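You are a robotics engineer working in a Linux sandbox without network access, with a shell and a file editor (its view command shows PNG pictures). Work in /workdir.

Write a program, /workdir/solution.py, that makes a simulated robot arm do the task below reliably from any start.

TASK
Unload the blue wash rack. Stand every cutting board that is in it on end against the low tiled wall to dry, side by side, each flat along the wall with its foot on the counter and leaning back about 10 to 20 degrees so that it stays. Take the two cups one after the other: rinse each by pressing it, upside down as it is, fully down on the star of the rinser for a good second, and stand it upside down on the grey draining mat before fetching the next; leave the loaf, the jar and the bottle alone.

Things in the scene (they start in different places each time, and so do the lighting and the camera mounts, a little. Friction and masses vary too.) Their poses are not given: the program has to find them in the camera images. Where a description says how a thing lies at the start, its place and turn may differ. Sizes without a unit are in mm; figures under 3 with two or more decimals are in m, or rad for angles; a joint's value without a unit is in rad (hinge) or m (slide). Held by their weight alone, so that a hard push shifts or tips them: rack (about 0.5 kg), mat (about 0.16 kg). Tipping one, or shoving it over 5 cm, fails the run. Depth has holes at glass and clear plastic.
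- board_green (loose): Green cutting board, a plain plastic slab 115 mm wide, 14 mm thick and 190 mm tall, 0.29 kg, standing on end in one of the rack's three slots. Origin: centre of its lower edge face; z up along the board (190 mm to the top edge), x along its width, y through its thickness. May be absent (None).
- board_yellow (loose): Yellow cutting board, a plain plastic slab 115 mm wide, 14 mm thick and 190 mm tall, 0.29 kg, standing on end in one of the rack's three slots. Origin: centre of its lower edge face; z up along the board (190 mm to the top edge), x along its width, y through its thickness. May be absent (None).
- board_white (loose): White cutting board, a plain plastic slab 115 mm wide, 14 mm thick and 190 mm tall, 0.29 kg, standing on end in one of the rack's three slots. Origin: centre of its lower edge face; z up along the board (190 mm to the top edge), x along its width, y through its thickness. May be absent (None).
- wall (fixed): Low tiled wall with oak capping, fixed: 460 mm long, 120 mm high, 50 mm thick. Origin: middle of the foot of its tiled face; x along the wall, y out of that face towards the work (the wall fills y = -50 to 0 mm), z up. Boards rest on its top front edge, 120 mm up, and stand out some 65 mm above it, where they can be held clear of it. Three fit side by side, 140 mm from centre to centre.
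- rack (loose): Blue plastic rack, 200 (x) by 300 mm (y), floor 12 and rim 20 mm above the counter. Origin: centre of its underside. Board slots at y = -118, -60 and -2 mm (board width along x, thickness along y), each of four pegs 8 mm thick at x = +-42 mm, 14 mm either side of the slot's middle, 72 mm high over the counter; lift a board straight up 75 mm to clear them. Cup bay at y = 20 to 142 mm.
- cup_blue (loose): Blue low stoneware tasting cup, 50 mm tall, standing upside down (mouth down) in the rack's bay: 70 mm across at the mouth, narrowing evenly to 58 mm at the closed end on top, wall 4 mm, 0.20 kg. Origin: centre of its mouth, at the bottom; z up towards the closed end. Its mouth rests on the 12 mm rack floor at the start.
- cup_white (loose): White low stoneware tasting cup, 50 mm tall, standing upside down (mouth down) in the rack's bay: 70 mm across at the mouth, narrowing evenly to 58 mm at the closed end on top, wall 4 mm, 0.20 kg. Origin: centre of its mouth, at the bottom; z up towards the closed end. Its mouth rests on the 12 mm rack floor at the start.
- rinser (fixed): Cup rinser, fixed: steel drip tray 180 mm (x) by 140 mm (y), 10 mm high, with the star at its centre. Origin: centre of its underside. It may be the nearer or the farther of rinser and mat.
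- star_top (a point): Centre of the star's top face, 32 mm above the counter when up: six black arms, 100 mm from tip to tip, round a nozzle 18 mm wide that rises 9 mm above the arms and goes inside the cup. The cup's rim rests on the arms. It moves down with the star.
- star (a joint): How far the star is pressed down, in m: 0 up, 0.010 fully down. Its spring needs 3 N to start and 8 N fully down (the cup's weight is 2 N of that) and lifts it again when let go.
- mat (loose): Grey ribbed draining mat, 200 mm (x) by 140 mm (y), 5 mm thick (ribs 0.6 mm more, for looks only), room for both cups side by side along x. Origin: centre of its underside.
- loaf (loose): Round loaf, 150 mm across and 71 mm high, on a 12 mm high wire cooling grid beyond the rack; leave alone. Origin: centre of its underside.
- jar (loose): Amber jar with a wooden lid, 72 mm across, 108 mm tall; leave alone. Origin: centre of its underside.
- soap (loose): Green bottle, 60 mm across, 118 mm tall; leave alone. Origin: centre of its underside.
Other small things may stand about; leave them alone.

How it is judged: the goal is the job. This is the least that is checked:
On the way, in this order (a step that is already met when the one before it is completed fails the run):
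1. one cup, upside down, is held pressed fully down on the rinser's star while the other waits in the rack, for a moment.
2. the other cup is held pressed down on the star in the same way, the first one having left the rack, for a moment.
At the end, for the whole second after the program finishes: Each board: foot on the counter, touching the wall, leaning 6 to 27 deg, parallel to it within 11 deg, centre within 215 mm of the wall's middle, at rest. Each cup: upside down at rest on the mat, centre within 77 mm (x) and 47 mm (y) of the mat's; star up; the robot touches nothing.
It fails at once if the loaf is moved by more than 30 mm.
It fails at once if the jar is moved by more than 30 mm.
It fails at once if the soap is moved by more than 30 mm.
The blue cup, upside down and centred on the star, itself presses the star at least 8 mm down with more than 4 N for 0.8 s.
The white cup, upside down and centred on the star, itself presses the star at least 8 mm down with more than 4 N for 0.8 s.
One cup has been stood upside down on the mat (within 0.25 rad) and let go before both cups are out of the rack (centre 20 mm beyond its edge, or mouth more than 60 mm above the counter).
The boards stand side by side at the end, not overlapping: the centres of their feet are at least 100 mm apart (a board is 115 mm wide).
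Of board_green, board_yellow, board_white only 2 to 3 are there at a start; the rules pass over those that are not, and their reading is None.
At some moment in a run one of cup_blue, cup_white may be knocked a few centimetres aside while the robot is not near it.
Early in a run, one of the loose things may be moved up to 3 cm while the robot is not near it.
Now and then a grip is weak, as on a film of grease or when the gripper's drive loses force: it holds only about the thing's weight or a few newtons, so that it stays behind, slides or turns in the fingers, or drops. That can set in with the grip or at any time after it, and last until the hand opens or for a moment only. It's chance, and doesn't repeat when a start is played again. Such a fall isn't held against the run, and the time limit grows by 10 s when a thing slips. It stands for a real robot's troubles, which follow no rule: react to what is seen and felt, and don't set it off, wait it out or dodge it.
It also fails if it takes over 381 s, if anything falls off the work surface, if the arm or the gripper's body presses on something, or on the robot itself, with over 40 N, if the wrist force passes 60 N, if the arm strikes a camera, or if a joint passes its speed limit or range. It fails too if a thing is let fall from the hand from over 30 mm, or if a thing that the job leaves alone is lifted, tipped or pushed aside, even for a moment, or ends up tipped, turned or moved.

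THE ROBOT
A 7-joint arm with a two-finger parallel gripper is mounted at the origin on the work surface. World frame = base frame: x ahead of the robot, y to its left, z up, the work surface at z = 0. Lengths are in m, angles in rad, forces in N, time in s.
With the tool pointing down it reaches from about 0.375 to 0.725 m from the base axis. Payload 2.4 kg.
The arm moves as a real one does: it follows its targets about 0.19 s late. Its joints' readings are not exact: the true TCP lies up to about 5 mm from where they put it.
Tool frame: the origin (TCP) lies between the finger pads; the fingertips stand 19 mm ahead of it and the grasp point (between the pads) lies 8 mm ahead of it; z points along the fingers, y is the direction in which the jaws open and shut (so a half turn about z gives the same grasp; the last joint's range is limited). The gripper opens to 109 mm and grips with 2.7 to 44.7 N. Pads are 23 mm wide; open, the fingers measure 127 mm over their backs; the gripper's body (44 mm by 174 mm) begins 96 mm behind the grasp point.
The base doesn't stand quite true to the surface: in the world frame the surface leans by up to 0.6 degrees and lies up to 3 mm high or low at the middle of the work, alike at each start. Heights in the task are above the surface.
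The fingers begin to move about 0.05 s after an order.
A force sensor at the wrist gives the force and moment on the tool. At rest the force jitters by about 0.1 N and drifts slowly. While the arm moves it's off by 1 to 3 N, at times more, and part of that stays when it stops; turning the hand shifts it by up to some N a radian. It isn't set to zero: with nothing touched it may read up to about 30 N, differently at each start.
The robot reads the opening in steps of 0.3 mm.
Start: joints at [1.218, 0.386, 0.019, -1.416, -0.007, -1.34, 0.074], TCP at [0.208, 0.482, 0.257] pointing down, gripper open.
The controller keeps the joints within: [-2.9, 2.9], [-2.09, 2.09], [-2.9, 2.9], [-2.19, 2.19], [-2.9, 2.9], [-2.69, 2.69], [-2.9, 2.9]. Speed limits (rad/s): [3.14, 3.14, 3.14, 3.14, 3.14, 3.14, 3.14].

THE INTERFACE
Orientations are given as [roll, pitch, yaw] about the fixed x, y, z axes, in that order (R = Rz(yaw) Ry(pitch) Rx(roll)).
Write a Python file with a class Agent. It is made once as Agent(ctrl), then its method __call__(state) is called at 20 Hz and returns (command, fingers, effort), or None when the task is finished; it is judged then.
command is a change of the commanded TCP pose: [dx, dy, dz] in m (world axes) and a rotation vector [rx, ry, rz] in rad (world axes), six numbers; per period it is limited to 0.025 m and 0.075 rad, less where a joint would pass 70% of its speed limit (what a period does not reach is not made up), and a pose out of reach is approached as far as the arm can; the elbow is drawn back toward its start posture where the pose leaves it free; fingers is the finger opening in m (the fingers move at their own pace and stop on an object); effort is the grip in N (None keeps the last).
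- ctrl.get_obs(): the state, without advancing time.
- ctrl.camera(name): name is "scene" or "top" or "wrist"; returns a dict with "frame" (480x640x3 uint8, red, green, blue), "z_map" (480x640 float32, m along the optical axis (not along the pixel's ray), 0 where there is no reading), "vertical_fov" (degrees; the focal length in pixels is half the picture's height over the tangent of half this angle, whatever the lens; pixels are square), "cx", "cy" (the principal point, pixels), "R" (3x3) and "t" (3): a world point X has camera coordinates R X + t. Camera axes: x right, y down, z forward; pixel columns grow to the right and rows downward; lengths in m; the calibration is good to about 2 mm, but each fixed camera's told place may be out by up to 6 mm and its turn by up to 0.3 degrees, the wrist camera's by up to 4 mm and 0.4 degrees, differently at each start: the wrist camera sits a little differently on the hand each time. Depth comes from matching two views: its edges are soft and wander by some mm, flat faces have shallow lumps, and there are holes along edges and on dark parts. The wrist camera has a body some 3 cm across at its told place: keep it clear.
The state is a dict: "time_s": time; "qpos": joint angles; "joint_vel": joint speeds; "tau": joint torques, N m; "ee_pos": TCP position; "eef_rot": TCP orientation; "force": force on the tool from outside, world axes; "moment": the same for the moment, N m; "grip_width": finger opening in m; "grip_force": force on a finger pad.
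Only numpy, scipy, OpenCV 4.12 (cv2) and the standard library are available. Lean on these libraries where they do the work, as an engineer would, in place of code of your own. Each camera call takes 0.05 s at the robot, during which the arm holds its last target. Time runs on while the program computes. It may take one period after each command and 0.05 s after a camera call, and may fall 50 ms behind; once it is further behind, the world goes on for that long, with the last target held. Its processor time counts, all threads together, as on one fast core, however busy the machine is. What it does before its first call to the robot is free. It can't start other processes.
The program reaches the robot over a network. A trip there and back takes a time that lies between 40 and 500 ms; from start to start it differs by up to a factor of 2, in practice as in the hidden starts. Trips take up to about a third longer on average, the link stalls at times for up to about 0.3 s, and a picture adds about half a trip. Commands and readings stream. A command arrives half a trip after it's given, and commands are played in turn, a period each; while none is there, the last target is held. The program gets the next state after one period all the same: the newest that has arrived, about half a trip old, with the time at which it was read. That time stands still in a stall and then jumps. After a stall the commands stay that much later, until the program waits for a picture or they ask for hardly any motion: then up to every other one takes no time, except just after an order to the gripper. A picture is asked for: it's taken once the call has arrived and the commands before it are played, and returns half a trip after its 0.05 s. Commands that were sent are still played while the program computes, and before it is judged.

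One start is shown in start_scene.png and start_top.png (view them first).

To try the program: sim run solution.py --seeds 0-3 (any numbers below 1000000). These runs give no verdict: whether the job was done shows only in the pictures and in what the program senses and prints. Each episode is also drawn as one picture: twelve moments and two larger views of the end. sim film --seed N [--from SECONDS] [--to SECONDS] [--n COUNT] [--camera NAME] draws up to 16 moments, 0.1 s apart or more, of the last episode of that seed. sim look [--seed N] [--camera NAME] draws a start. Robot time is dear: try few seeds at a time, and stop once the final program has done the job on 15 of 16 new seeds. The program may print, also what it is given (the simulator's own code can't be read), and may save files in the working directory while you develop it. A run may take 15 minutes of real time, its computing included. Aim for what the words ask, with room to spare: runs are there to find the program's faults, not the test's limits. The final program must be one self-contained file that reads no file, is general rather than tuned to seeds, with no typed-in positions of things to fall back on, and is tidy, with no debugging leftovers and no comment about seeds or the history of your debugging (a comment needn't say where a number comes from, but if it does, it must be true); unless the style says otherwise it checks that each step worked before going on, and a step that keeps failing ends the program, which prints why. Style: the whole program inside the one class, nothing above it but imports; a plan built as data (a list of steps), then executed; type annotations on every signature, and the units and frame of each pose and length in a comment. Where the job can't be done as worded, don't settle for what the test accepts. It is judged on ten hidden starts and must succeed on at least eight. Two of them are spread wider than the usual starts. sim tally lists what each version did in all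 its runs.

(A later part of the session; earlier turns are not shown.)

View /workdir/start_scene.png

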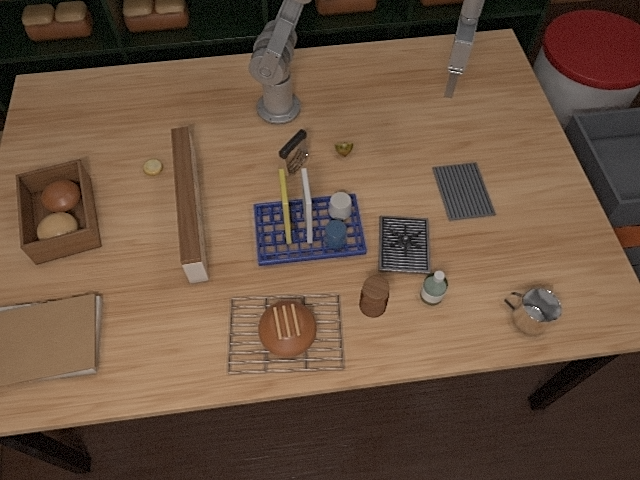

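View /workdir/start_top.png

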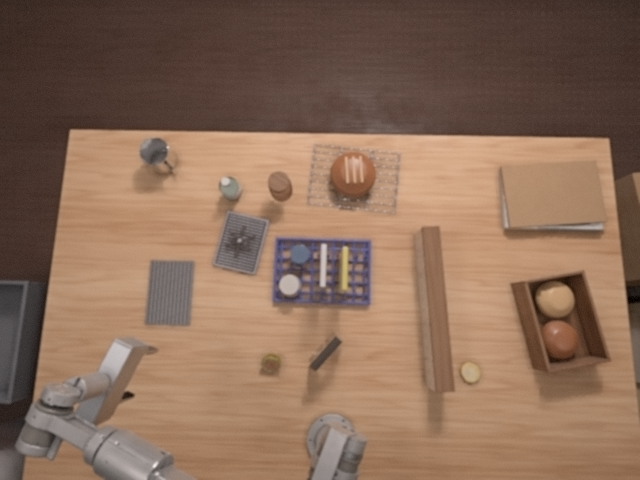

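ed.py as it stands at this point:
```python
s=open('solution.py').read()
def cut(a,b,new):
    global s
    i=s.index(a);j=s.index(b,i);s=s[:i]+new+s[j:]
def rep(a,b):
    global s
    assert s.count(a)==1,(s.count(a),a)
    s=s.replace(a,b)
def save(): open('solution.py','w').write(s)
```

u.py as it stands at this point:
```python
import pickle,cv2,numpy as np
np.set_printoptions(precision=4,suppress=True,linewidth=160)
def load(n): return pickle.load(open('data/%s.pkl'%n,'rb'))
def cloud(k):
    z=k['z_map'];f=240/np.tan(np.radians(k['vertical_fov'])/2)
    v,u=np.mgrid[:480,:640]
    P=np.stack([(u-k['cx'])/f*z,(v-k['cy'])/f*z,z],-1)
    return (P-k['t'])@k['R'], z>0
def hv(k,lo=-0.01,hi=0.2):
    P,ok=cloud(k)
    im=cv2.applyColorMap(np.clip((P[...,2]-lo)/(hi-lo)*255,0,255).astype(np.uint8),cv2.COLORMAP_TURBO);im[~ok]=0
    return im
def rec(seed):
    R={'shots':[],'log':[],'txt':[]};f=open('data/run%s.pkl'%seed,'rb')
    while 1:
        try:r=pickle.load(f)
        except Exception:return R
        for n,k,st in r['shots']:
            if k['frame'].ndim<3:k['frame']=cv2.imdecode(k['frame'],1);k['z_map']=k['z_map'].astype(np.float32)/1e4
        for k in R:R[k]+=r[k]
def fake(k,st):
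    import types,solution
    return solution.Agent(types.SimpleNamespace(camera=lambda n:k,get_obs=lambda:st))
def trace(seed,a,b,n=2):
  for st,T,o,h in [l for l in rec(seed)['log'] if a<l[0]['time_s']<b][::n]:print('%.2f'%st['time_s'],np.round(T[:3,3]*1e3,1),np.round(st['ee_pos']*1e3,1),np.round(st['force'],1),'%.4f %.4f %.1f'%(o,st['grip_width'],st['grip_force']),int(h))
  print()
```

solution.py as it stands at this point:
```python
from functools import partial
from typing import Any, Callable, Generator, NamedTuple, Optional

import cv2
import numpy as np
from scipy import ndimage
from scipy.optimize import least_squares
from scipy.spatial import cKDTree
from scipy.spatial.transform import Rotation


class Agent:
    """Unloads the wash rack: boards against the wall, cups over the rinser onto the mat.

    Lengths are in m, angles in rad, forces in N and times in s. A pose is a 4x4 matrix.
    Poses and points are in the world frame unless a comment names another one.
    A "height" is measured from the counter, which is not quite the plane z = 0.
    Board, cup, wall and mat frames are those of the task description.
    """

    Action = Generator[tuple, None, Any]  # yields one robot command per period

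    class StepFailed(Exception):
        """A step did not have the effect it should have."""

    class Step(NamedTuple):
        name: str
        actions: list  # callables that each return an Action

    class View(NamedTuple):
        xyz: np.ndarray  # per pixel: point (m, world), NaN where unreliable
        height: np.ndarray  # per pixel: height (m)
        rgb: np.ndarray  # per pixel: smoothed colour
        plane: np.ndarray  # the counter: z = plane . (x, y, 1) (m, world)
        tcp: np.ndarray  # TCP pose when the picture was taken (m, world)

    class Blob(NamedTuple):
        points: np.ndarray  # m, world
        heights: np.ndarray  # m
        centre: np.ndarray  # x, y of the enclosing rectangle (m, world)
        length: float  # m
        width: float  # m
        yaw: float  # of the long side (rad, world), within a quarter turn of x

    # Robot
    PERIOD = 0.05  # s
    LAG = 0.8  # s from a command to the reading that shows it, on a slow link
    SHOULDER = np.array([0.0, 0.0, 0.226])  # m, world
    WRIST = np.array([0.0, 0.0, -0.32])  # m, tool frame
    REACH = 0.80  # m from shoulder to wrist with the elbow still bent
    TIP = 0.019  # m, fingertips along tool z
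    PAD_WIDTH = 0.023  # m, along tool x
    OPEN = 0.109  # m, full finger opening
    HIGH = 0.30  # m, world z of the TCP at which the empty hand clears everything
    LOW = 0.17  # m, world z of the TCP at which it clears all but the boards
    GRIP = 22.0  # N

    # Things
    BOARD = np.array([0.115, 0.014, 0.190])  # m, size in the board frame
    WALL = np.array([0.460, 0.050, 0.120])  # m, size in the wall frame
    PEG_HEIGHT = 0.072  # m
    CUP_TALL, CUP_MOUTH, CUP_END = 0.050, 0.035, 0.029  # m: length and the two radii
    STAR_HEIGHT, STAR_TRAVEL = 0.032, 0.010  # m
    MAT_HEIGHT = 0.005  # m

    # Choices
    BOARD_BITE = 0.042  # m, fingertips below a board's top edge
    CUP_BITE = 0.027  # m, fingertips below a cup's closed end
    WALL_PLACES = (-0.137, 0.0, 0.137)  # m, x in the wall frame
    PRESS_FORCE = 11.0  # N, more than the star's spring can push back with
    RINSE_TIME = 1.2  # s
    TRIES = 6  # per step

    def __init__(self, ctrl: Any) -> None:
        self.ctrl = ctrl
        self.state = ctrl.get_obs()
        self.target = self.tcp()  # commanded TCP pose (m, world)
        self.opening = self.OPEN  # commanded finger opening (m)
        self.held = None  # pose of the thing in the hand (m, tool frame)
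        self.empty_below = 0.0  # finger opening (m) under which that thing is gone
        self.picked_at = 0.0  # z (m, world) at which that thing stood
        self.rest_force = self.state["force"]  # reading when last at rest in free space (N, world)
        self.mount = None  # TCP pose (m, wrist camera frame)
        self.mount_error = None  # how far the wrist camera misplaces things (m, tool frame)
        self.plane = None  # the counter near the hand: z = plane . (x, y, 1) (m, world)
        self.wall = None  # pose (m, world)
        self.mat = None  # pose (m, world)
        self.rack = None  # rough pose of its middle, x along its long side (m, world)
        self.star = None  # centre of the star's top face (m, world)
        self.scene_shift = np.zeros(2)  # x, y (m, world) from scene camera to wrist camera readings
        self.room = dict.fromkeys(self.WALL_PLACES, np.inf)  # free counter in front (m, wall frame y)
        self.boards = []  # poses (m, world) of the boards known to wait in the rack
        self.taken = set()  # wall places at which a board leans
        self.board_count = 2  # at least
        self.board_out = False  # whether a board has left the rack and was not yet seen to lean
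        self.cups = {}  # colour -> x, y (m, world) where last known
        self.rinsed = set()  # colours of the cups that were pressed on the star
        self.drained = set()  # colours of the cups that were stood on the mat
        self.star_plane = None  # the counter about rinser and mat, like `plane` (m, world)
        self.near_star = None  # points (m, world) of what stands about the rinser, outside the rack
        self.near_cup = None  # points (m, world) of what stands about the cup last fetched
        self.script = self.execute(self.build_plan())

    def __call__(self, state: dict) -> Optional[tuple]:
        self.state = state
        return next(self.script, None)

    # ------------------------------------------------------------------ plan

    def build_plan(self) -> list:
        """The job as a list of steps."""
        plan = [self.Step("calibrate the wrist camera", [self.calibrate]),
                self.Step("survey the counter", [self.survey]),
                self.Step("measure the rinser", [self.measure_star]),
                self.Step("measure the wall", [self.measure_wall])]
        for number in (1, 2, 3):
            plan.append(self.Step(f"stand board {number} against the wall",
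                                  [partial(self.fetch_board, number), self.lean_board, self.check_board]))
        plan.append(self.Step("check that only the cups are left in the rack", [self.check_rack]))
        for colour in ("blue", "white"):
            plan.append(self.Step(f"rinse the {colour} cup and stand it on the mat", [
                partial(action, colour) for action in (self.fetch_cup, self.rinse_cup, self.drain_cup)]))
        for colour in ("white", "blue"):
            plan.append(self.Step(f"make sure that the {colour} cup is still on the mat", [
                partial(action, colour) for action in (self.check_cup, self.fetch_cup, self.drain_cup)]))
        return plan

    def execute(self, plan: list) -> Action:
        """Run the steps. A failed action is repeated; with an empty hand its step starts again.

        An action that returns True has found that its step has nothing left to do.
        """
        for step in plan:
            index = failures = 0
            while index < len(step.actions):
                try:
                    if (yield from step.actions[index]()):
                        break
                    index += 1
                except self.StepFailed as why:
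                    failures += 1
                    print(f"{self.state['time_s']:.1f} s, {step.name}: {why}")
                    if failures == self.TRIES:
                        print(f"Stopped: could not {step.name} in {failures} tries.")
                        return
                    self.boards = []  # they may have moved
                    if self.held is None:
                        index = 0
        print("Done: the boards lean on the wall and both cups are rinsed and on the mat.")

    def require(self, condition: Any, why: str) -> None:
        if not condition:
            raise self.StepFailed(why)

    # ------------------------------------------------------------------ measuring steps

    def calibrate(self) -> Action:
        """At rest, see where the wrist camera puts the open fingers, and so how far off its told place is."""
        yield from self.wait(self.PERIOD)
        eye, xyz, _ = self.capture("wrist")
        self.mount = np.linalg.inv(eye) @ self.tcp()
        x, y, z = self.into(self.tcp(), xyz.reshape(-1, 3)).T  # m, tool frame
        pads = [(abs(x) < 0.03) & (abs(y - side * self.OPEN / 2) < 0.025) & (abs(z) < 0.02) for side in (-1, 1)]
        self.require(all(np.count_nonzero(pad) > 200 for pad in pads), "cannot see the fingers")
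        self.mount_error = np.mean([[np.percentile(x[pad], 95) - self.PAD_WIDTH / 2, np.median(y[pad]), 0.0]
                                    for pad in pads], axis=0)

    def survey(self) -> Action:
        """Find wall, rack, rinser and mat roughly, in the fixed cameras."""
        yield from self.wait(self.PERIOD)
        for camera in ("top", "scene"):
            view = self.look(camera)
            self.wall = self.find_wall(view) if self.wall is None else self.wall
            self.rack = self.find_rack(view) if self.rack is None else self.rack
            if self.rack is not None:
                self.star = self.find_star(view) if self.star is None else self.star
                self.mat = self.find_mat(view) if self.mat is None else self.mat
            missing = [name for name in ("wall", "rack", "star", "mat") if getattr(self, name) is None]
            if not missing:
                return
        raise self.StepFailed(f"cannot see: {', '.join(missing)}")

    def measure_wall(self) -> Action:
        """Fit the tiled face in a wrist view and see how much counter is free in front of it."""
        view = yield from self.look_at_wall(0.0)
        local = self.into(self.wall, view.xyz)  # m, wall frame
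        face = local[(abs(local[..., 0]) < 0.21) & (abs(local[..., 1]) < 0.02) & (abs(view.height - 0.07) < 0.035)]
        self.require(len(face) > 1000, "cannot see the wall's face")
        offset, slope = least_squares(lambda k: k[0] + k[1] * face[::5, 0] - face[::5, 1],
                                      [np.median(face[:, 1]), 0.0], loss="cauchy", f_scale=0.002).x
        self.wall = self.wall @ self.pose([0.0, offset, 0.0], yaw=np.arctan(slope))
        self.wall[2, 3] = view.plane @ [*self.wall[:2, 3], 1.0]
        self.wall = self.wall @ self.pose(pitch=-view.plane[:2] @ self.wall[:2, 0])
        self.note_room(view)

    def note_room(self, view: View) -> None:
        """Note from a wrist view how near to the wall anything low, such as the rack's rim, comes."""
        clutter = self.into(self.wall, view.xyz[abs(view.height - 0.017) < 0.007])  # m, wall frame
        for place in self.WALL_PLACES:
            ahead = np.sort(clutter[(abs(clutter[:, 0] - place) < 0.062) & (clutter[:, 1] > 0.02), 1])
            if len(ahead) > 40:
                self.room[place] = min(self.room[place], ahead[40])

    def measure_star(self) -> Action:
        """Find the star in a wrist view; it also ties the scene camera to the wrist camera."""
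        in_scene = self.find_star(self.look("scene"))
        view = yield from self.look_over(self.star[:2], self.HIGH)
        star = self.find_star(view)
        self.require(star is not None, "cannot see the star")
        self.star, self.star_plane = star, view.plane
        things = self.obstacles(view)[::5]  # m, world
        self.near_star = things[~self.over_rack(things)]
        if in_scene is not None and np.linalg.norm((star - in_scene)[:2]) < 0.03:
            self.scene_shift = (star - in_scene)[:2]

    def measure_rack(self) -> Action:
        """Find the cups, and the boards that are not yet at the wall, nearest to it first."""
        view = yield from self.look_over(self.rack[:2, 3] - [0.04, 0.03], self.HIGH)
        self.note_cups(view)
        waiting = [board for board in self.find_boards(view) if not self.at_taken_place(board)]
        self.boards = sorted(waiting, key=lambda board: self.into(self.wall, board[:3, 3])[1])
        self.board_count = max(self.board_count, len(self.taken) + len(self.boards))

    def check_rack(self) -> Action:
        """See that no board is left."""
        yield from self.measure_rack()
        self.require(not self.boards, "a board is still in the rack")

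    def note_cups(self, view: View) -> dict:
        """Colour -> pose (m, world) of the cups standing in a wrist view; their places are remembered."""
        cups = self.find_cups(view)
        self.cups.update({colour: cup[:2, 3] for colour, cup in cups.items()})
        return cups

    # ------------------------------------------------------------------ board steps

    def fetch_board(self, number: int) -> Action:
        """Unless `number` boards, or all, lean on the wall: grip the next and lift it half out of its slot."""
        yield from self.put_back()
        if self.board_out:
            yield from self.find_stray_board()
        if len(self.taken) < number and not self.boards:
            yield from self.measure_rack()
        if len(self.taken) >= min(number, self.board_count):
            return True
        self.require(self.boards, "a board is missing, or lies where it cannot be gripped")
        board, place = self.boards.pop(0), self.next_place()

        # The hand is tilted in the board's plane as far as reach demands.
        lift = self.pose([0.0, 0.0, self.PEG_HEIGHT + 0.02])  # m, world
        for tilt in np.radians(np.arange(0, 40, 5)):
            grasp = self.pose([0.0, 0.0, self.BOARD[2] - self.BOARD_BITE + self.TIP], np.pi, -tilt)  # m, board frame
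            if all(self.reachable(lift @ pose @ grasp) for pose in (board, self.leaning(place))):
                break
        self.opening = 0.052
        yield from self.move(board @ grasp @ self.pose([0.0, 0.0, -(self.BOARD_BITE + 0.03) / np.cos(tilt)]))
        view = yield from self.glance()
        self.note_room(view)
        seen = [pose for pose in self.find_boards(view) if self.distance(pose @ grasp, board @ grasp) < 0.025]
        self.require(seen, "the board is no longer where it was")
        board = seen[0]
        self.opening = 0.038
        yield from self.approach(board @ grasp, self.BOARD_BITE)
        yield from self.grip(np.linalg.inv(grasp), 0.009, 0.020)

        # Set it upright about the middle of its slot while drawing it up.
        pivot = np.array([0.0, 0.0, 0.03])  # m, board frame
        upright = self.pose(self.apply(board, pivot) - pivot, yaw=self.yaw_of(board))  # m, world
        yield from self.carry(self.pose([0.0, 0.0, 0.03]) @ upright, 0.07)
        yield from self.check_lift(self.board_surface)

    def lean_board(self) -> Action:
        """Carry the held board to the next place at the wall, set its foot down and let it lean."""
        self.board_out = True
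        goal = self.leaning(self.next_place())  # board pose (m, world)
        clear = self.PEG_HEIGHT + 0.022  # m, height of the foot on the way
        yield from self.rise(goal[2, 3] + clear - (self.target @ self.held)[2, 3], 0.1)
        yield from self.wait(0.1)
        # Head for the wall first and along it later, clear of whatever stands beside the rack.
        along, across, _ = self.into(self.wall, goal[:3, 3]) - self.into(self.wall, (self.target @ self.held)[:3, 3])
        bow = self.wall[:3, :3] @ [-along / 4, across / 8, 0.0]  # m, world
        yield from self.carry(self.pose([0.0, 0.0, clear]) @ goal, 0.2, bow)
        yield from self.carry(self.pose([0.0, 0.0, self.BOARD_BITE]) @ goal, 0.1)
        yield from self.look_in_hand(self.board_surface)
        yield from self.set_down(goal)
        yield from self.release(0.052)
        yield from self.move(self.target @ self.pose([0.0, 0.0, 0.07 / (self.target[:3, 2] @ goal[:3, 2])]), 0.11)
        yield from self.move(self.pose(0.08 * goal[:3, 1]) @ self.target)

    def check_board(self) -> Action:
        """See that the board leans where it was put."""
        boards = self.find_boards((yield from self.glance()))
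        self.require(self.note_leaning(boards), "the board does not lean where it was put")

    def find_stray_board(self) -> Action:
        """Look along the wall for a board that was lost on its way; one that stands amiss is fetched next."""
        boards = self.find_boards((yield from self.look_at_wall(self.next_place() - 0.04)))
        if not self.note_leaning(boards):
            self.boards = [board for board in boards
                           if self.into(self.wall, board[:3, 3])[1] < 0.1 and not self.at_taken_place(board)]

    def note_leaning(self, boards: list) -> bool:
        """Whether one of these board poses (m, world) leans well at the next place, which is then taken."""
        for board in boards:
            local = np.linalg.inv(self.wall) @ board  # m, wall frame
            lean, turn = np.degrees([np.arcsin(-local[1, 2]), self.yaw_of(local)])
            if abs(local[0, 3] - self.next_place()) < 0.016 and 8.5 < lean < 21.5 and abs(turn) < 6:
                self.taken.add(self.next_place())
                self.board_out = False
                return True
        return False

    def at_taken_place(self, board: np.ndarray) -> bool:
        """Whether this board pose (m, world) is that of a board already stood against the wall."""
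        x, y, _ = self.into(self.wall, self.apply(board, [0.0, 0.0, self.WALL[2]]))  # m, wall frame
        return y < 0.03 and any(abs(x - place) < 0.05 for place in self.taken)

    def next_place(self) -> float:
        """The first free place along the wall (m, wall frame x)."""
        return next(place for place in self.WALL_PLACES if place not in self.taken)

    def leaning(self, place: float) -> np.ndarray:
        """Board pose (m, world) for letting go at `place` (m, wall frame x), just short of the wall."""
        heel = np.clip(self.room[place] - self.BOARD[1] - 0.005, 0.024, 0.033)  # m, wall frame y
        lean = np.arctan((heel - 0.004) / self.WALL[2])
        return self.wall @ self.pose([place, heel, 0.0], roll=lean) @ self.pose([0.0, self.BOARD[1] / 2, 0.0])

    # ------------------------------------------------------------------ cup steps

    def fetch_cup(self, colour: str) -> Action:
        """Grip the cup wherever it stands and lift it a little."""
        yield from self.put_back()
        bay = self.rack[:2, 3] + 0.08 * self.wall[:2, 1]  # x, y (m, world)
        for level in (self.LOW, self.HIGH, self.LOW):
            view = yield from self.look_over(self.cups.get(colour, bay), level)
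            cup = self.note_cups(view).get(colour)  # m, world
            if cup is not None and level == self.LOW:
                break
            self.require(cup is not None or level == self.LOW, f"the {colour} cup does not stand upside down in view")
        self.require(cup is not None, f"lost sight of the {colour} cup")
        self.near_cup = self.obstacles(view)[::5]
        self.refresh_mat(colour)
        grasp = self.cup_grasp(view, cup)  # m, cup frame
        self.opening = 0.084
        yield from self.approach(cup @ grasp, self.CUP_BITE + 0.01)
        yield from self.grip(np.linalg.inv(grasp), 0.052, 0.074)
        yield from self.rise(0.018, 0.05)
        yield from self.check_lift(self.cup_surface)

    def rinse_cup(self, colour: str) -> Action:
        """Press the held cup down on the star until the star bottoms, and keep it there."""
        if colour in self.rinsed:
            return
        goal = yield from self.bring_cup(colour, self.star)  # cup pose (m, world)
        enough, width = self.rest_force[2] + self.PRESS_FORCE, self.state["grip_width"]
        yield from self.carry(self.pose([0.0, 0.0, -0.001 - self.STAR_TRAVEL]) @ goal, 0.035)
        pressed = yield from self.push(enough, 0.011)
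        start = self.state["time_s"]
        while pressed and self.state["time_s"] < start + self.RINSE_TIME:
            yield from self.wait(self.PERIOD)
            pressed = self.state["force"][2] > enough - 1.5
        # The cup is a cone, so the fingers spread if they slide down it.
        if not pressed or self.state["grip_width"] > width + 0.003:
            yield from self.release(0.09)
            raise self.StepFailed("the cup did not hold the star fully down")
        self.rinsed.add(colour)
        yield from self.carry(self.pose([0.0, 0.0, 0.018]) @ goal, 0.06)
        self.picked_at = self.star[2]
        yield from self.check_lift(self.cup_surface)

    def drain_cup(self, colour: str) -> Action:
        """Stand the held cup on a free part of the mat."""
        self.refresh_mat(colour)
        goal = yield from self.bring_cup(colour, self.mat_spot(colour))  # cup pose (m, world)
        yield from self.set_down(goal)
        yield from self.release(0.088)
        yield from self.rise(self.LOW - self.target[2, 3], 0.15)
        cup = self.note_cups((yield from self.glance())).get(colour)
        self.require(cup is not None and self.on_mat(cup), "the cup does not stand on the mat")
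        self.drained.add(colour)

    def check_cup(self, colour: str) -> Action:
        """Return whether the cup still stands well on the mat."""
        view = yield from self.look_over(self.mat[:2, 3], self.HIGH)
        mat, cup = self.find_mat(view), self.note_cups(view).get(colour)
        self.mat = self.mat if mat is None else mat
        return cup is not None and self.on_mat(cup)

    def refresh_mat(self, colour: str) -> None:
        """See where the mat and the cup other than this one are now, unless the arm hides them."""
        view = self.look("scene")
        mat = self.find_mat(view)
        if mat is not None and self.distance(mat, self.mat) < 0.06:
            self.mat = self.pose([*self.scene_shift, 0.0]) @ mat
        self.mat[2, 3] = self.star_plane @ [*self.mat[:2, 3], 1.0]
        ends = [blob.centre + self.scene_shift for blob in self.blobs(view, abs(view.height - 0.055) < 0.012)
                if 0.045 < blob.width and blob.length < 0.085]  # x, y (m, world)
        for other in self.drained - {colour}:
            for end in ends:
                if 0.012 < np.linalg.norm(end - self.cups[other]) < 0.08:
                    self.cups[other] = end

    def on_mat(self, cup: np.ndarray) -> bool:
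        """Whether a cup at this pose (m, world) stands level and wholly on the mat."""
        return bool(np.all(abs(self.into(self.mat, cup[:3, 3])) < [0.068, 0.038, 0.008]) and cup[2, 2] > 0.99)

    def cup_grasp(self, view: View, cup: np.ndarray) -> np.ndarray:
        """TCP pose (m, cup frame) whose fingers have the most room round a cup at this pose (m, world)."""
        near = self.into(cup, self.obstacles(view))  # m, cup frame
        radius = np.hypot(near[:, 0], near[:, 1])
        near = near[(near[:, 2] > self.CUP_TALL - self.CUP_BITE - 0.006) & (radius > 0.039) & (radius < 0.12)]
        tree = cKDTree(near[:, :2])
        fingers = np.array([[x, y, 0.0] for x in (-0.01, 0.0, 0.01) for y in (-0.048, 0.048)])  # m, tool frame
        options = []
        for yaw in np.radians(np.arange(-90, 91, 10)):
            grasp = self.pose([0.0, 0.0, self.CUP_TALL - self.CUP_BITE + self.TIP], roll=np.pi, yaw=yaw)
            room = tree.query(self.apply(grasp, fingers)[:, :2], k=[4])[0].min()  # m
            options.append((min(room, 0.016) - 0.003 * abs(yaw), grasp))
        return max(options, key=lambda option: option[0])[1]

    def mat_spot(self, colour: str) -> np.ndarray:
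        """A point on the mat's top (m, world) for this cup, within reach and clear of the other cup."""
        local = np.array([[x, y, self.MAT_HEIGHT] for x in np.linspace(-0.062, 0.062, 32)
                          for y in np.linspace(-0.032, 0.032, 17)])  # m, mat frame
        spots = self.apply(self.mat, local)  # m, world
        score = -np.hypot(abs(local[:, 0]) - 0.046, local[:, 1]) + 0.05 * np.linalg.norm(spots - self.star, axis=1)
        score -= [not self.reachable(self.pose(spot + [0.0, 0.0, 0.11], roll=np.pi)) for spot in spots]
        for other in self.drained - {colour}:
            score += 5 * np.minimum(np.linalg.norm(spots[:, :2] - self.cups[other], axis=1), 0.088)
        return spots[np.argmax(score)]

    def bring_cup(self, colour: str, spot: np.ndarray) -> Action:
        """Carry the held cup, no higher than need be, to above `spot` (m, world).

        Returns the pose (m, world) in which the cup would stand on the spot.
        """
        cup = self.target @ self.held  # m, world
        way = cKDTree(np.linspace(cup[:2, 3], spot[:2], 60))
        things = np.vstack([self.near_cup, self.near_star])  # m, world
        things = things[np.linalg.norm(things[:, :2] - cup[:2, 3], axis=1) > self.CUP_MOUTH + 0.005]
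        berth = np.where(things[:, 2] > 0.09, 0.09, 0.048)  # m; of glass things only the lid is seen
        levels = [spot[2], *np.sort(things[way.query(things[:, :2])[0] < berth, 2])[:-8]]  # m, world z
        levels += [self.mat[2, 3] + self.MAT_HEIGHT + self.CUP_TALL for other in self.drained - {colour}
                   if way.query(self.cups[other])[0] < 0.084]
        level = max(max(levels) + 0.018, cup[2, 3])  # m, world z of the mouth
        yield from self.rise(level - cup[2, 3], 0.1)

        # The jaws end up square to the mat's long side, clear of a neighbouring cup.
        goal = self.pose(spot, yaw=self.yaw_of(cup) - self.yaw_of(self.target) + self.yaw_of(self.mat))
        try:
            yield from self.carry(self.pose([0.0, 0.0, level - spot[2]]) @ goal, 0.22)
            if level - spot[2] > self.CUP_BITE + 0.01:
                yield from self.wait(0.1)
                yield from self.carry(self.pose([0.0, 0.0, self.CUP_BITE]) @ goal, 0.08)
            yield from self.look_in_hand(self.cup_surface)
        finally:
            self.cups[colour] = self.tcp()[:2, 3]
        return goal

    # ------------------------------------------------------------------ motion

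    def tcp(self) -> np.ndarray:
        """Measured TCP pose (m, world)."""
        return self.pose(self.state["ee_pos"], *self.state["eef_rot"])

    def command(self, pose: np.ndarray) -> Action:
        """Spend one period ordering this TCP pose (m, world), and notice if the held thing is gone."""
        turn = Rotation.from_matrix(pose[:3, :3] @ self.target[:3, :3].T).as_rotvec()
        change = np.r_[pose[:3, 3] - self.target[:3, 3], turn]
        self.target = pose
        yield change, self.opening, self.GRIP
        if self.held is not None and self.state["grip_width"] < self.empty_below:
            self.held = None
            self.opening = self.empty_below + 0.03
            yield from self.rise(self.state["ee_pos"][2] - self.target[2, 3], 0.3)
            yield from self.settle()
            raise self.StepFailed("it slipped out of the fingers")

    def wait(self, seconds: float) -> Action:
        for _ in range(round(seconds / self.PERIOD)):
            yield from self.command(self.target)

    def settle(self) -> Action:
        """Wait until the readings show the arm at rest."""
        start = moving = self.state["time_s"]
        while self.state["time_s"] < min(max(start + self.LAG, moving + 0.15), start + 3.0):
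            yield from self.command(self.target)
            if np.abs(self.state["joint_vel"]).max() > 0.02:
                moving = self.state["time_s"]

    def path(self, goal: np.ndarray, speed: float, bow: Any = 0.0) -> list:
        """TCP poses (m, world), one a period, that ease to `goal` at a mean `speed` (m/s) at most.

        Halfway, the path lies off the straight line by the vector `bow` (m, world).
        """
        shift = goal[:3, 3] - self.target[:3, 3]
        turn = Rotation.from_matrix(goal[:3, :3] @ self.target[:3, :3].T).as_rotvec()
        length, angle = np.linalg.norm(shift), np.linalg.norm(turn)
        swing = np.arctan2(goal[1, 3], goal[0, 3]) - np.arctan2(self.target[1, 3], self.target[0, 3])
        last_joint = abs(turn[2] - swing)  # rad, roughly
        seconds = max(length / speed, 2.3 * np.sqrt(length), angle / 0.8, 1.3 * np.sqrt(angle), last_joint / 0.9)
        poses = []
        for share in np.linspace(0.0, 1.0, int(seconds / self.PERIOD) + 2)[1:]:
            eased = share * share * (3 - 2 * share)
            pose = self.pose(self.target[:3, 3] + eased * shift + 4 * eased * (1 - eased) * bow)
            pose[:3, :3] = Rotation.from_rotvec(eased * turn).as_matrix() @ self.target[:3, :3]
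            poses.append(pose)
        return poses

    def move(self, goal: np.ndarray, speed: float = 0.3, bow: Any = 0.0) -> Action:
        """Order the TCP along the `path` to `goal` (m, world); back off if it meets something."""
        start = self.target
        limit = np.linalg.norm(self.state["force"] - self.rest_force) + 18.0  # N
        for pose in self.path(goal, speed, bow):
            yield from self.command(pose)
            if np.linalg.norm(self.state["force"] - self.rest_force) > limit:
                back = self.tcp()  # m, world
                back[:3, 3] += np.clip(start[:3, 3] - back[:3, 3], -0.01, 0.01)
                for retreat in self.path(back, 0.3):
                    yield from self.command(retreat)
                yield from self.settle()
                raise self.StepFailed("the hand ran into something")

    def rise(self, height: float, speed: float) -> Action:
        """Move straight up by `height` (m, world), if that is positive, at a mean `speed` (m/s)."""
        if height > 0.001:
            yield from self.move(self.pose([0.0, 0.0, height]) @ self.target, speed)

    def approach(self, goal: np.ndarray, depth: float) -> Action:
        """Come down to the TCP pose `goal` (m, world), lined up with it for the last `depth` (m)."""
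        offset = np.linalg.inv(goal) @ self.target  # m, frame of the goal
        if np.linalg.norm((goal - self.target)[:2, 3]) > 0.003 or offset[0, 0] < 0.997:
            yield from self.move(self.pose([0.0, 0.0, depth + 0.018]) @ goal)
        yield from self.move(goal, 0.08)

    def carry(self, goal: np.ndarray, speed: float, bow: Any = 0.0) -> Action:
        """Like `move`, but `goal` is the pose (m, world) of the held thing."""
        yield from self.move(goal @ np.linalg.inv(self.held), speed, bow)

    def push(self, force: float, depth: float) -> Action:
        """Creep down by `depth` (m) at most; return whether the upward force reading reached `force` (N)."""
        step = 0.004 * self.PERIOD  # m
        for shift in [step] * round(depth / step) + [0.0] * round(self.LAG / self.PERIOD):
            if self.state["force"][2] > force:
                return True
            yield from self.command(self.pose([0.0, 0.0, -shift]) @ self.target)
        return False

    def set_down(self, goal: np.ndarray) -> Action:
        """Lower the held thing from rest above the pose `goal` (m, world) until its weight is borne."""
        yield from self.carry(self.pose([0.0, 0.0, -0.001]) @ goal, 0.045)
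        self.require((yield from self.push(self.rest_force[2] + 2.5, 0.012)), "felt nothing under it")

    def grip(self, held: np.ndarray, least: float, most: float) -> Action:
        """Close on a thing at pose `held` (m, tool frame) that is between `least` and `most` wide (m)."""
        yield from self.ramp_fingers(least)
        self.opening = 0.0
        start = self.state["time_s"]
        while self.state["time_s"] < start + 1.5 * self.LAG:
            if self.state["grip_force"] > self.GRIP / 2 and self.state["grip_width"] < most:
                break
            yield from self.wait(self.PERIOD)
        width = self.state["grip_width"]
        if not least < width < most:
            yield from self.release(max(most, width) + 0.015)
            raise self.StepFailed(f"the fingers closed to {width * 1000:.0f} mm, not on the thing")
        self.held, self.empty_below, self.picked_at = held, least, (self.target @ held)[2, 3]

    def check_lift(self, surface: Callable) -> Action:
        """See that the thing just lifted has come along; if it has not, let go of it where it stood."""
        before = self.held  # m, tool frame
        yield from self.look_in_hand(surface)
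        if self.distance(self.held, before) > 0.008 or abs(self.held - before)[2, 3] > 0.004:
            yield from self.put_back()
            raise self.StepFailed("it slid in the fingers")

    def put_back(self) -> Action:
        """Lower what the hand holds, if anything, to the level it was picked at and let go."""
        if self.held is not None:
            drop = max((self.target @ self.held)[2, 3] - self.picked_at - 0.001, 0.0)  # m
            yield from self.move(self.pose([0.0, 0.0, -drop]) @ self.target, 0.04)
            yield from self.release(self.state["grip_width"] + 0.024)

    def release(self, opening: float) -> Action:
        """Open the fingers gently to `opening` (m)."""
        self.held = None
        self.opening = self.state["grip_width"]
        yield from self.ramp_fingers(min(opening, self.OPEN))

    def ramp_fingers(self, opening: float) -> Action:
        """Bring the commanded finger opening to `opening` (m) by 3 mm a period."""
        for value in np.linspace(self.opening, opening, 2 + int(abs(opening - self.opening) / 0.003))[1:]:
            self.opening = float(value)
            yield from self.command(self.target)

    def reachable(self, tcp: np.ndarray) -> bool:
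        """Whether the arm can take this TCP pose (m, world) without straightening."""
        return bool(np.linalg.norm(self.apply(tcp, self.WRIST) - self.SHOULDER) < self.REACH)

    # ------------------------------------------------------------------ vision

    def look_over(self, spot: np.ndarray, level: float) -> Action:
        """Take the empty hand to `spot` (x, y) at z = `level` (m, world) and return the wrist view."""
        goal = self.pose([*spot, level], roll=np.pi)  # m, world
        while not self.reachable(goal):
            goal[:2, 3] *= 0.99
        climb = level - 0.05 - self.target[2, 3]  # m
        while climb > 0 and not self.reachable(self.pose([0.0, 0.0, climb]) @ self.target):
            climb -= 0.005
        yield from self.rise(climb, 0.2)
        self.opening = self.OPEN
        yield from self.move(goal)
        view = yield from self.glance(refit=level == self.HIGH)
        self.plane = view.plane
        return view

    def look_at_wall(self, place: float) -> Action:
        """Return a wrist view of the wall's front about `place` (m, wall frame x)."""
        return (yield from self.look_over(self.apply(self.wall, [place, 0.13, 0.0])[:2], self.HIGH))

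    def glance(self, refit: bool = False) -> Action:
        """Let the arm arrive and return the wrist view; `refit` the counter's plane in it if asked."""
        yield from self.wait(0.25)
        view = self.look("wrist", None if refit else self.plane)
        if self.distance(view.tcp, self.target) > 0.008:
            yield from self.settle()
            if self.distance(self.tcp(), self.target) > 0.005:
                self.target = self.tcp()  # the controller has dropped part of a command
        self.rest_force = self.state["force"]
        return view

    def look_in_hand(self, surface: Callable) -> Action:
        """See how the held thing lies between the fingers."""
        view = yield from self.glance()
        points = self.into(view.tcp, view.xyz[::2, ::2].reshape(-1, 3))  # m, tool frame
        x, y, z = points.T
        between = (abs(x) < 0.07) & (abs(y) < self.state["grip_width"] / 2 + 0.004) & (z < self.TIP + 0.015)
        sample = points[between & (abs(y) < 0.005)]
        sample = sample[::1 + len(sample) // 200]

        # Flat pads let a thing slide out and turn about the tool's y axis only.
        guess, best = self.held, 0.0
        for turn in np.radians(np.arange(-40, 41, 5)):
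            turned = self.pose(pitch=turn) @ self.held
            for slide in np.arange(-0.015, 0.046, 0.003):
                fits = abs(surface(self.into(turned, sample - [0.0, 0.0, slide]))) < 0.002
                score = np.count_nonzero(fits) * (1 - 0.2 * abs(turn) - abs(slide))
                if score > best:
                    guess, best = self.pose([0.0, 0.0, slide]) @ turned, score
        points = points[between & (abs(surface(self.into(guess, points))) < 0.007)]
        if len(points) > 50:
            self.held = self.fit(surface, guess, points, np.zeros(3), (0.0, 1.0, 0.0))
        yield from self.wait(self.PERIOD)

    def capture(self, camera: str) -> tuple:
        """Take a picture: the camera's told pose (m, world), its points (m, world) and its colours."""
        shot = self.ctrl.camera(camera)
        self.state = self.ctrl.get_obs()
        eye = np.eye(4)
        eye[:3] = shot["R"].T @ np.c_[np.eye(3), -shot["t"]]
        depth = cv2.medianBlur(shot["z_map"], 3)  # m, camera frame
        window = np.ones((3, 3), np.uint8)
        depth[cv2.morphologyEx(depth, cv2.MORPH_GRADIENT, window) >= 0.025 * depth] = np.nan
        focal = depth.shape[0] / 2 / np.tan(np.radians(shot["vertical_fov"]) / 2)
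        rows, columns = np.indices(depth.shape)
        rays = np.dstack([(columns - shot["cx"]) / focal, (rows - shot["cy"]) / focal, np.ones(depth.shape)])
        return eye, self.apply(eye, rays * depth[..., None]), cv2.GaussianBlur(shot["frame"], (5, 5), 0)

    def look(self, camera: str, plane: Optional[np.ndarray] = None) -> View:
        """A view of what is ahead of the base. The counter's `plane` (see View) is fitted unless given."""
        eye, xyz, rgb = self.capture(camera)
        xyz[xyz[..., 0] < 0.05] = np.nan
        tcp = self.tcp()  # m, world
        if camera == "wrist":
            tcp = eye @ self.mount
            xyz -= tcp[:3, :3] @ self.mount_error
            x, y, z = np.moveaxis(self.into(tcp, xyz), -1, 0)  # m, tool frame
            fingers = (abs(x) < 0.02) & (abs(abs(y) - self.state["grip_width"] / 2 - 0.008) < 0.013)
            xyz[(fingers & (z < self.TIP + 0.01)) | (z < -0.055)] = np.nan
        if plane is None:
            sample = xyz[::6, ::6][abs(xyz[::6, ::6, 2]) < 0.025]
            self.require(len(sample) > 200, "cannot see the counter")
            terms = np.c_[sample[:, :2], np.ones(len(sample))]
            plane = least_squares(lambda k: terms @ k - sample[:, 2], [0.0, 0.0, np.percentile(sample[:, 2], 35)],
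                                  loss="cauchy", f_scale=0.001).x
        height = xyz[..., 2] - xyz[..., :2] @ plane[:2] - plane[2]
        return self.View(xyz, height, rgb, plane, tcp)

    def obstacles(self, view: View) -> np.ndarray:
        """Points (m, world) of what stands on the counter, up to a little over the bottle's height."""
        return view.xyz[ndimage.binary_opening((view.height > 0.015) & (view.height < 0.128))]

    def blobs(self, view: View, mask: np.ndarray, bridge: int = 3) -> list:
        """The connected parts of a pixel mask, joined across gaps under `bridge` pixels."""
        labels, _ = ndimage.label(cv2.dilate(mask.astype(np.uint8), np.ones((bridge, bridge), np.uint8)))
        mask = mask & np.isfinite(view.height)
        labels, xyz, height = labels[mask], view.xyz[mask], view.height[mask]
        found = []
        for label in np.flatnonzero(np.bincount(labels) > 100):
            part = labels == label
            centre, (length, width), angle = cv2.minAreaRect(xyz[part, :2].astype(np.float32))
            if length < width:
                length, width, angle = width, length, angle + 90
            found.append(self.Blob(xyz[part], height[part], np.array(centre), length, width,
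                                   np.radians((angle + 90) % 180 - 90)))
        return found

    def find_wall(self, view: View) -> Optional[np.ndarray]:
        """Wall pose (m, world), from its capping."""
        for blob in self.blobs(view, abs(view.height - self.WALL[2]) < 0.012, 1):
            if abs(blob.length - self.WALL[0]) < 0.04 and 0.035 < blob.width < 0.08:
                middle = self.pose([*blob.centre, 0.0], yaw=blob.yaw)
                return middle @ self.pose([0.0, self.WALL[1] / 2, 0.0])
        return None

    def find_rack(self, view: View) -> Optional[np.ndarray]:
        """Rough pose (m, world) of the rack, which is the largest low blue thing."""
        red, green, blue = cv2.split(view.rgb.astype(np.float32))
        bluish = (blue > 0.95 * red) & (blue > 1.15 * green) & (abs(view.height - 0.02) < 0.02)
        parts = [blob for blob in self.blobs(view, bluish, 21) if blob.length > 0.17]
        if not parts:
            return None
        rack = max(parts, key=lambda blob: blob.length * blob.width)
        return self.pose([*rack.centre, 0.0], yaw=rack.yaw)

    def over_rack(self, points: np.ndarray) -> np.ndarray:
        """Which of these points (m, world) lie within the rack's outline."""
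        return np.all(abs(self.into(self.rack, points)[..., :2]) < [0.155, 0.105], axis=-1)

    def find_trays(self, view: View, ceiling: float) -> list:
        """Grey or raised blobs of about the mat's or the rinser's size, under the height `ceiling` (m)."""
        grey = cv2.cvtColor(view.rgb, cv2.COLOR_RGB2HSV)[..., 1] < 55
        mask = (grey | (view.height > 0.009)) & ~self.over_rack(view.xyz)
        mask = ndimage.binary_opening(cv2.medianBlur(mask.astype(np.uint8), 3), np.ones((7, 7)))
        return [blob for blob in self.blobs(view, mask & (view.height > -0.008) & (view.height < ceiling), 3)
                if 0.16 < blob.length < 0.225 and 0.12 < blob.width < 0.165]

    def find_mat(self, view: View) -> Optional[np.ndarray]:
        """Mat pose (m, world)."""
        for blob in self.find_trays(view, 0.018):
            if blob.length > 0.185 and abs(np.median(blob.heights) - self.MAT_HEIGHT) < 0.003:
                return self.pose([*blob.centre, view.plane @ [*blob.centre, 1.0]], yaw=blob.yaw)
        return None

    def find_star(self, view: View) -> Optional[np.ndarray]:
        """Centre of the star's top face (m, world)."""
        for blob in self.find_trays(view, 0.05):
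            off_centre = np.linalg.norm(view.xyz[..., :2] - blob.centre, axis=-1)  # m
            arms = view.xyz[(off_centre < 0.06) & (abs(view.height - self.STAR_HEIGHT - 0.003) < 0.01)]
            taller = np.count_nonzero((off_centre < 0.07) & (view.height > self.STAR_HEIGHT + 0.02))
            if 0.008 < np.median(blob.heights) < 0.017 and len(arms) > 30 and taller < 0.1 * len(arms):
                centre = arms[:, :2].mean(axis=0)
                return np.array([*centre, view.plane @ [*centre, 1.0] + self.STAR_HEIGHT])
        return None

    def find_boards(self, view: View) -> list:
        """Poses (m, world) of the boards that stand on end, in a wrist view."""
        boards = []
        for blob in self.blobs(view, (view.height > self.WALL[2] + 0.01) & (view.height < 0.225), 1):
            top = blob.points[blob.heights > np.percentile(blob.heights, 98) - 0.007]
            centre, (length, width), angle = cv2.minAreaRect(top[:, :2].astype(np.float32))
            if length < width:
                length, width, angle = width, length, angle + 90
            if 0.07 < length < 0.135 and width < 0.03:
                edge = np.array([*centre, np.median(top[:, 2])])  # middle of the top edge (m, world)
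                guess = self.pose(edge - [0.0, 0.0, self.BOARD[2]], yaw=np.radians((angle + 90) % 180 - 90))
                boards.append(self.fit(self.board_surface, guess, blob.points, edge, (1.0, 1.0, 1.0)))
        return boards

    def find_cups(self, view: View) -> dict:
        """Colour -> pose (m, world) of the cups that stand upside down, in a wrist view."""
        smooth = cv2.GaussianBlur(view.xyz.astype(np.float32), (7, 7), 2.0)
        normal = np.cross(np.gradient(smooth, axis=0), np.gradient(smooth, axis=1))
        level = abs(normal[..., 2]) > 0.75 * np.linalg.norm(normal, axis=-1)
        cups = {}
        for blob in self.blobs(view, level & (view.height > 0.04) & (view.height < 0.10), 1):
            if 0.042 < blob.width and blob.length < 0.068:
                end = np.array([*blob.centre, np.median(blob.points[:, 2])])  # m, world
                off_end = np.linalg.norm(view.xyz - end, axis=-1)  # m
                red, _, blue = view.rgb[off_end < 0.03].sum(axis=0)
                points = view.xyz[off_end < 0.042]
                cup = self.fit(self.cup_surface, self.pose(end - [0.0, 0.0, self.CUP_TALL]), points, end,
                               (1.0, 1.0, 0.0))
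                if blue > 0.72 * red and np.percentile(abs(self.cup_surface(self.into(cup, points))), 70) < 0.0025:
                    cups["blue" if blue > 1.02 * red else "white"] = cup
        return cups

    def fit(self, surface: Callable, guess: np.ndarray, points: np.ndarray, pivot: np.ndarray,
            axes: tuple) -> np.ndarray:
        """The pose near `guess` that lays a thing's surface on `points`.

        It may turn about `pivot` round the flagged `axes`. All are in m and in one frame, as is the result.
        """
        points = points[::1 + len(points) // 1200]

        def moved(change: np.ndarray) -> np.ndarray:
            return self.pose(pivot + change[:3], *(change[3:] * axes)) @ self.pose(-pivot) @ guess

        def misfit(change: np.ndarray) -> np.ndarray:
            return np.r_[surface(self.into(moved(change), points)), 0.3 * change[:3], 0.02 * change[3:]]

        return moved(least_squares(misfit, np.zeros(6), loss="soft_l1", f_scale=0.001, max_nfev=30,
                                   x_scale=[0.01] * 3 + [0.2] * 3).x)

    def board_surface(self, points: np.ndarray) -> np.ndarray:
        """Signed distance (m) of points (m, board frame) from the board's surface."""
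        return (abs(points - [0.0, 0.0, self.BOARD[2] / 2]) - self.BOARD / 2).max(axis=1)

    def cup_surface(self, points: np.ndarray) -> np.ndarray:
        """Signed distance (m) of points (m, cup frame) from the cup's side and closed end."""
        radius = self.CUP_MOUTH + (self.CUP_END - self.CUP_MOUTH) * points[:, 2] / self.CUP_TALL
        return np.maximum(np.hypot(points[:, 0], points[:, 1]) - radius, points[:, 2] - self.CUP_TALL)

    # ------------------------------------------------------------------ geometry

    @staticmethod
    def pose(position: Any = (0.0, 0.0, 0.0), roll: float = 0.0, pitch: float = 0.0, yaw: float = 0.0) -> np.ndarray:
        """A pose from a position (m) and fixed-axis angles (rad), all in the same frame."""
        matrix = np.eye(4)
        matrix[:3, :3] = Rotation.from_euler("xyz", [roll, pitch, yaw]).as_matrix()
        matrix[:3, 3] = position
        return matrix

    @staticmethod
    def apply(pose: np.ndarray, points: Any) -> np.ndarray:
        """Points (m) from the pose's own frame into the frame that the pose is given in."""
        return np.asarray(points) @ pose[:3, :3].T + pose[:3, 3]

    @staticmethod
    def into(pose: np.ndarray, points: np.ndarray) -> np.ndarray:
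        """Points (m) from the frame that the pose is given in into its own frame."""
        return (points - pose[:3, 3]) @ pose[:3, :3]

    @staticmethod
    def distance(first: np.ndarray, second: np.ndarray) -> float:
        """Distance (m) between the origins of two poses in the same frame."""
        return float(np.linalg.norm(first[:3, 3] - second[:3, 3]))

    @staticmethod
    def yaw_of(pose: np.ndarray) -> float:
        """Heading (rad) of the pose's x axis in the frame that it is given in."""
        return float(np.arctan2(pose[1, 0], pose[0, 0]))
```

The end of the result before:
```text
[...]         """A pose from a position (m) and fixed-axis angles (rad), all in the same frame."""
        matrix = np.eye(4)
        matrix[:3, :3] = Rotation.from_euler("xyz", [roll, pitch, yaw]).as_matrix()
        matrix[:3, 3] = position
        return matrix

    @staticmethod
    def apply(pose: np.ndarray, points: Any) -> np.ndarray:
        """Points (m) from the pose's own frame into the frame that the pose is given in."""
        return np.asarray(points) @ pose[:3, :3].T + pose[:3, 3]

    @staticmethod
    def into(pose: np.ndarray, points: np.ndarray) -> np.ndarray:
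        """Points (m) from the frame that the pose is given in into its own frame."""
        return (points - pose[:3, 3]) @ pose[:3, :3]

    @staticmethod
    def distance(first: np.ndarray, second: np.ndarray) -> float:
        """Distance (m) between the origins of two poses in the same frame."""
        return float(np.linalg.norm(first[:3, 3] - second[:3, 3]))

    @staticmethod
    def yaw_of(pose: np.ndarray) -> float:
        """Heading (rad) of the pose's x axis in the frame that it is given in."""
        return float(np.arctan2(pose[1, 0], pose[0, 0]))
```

```bash
cd /workdir; python3 - <<'E'
from ed import *
rep("eye = np.eye(4)\n","eye = np.eye(4)  # m, world\n");save()
from u import *
for s in [8,9,10,11,*range(16,24),*range(30,38)]:
    S=rec(s)['shots'];n,k,st=S[0];b=fake(k,st);list(b.calibrate());o=[]
    for n,k,st in S[3:]:
        if n!='wrist' or st['grip_width']<.08:continue
        a=fake(k,st);a.mount=b.mount;a.mount_error=b.mount_error;v=a.look(n)
        for c,T in a.find_cups(v).items():
            r,_,bl=v.rgb[np.linalg.norm(v.xyz-a.apply(T,[0,0,.05]),axis=-1)<.03].sum(0);o.append((c,bl/r))
    print(s,{c:np.percentile([r for d,r in o if d==c],[0,100]).round(2) for c in('white','blue')})
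E
```

```text
8 {'white': array([0.91, 0.93]), 'blue': array([1.45, 1.49])}
9 {'white': array([0.9 , 0.91]), 'blue': array([1.22, 1.33])}
10 {'white': array([0.9 , 0.91]), 'blue': array([1.19, 1.39])}
11 {'white': array([0.91, 0.92]), 'blue': array([1.4 , 1.47])}
16 {'white': array([0.91, 0.92]), 'blue': array([1.32, 1.42])}
17 {'white': array([0.93, 0.95]), 'blue': array([1.27, 1.47])}
18 {'white': array([0.9 , 0.91]), 'blue': array([1.22, 1.39])}
19 {'white': array([0.92, 0.92]), 'blue': array([1.39, 1.46])}
20 {'white': array([0.93, 0.95]), 'blue': array([1.38, 1.46])}
21 {'white': array([0.87, 0.88]), 'blue': array([1.21, 1.39])}
22 {'white': array([0.93, 0.93]), 'blue': array([1.25, 1.45])}
23 {'white': array([0.9 , 0.91]), 'blue': array([1.25, 1.45])}
30 {'white': array([0.92, 0.94]), 'blue': array([1.31, 1.43])}
31 {'white': array([0.91, 0.91]), 'blue': array([1.42, 1.48])}
32 {'white': array([0.89, 0.91]), 'blue': array([1.25, 1.45])}
33 {'white': array([0.91, 0.92]), 'blue': array([1.25, 1.39])}
34 {'white': array([0.91, 0.93]), 'blue': array([1.29, 1.4 ])}
35 {'white': array([0.89, 0.94]), 'blue': array([1.37, 1.48])}
36 {'white': array([0.91, 0.91]), 'blue': array([1.2 , 1.41])}
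37 {'white': array([0.87, 0.9 ]), 'blue': array([1.31, 1.48])}
```

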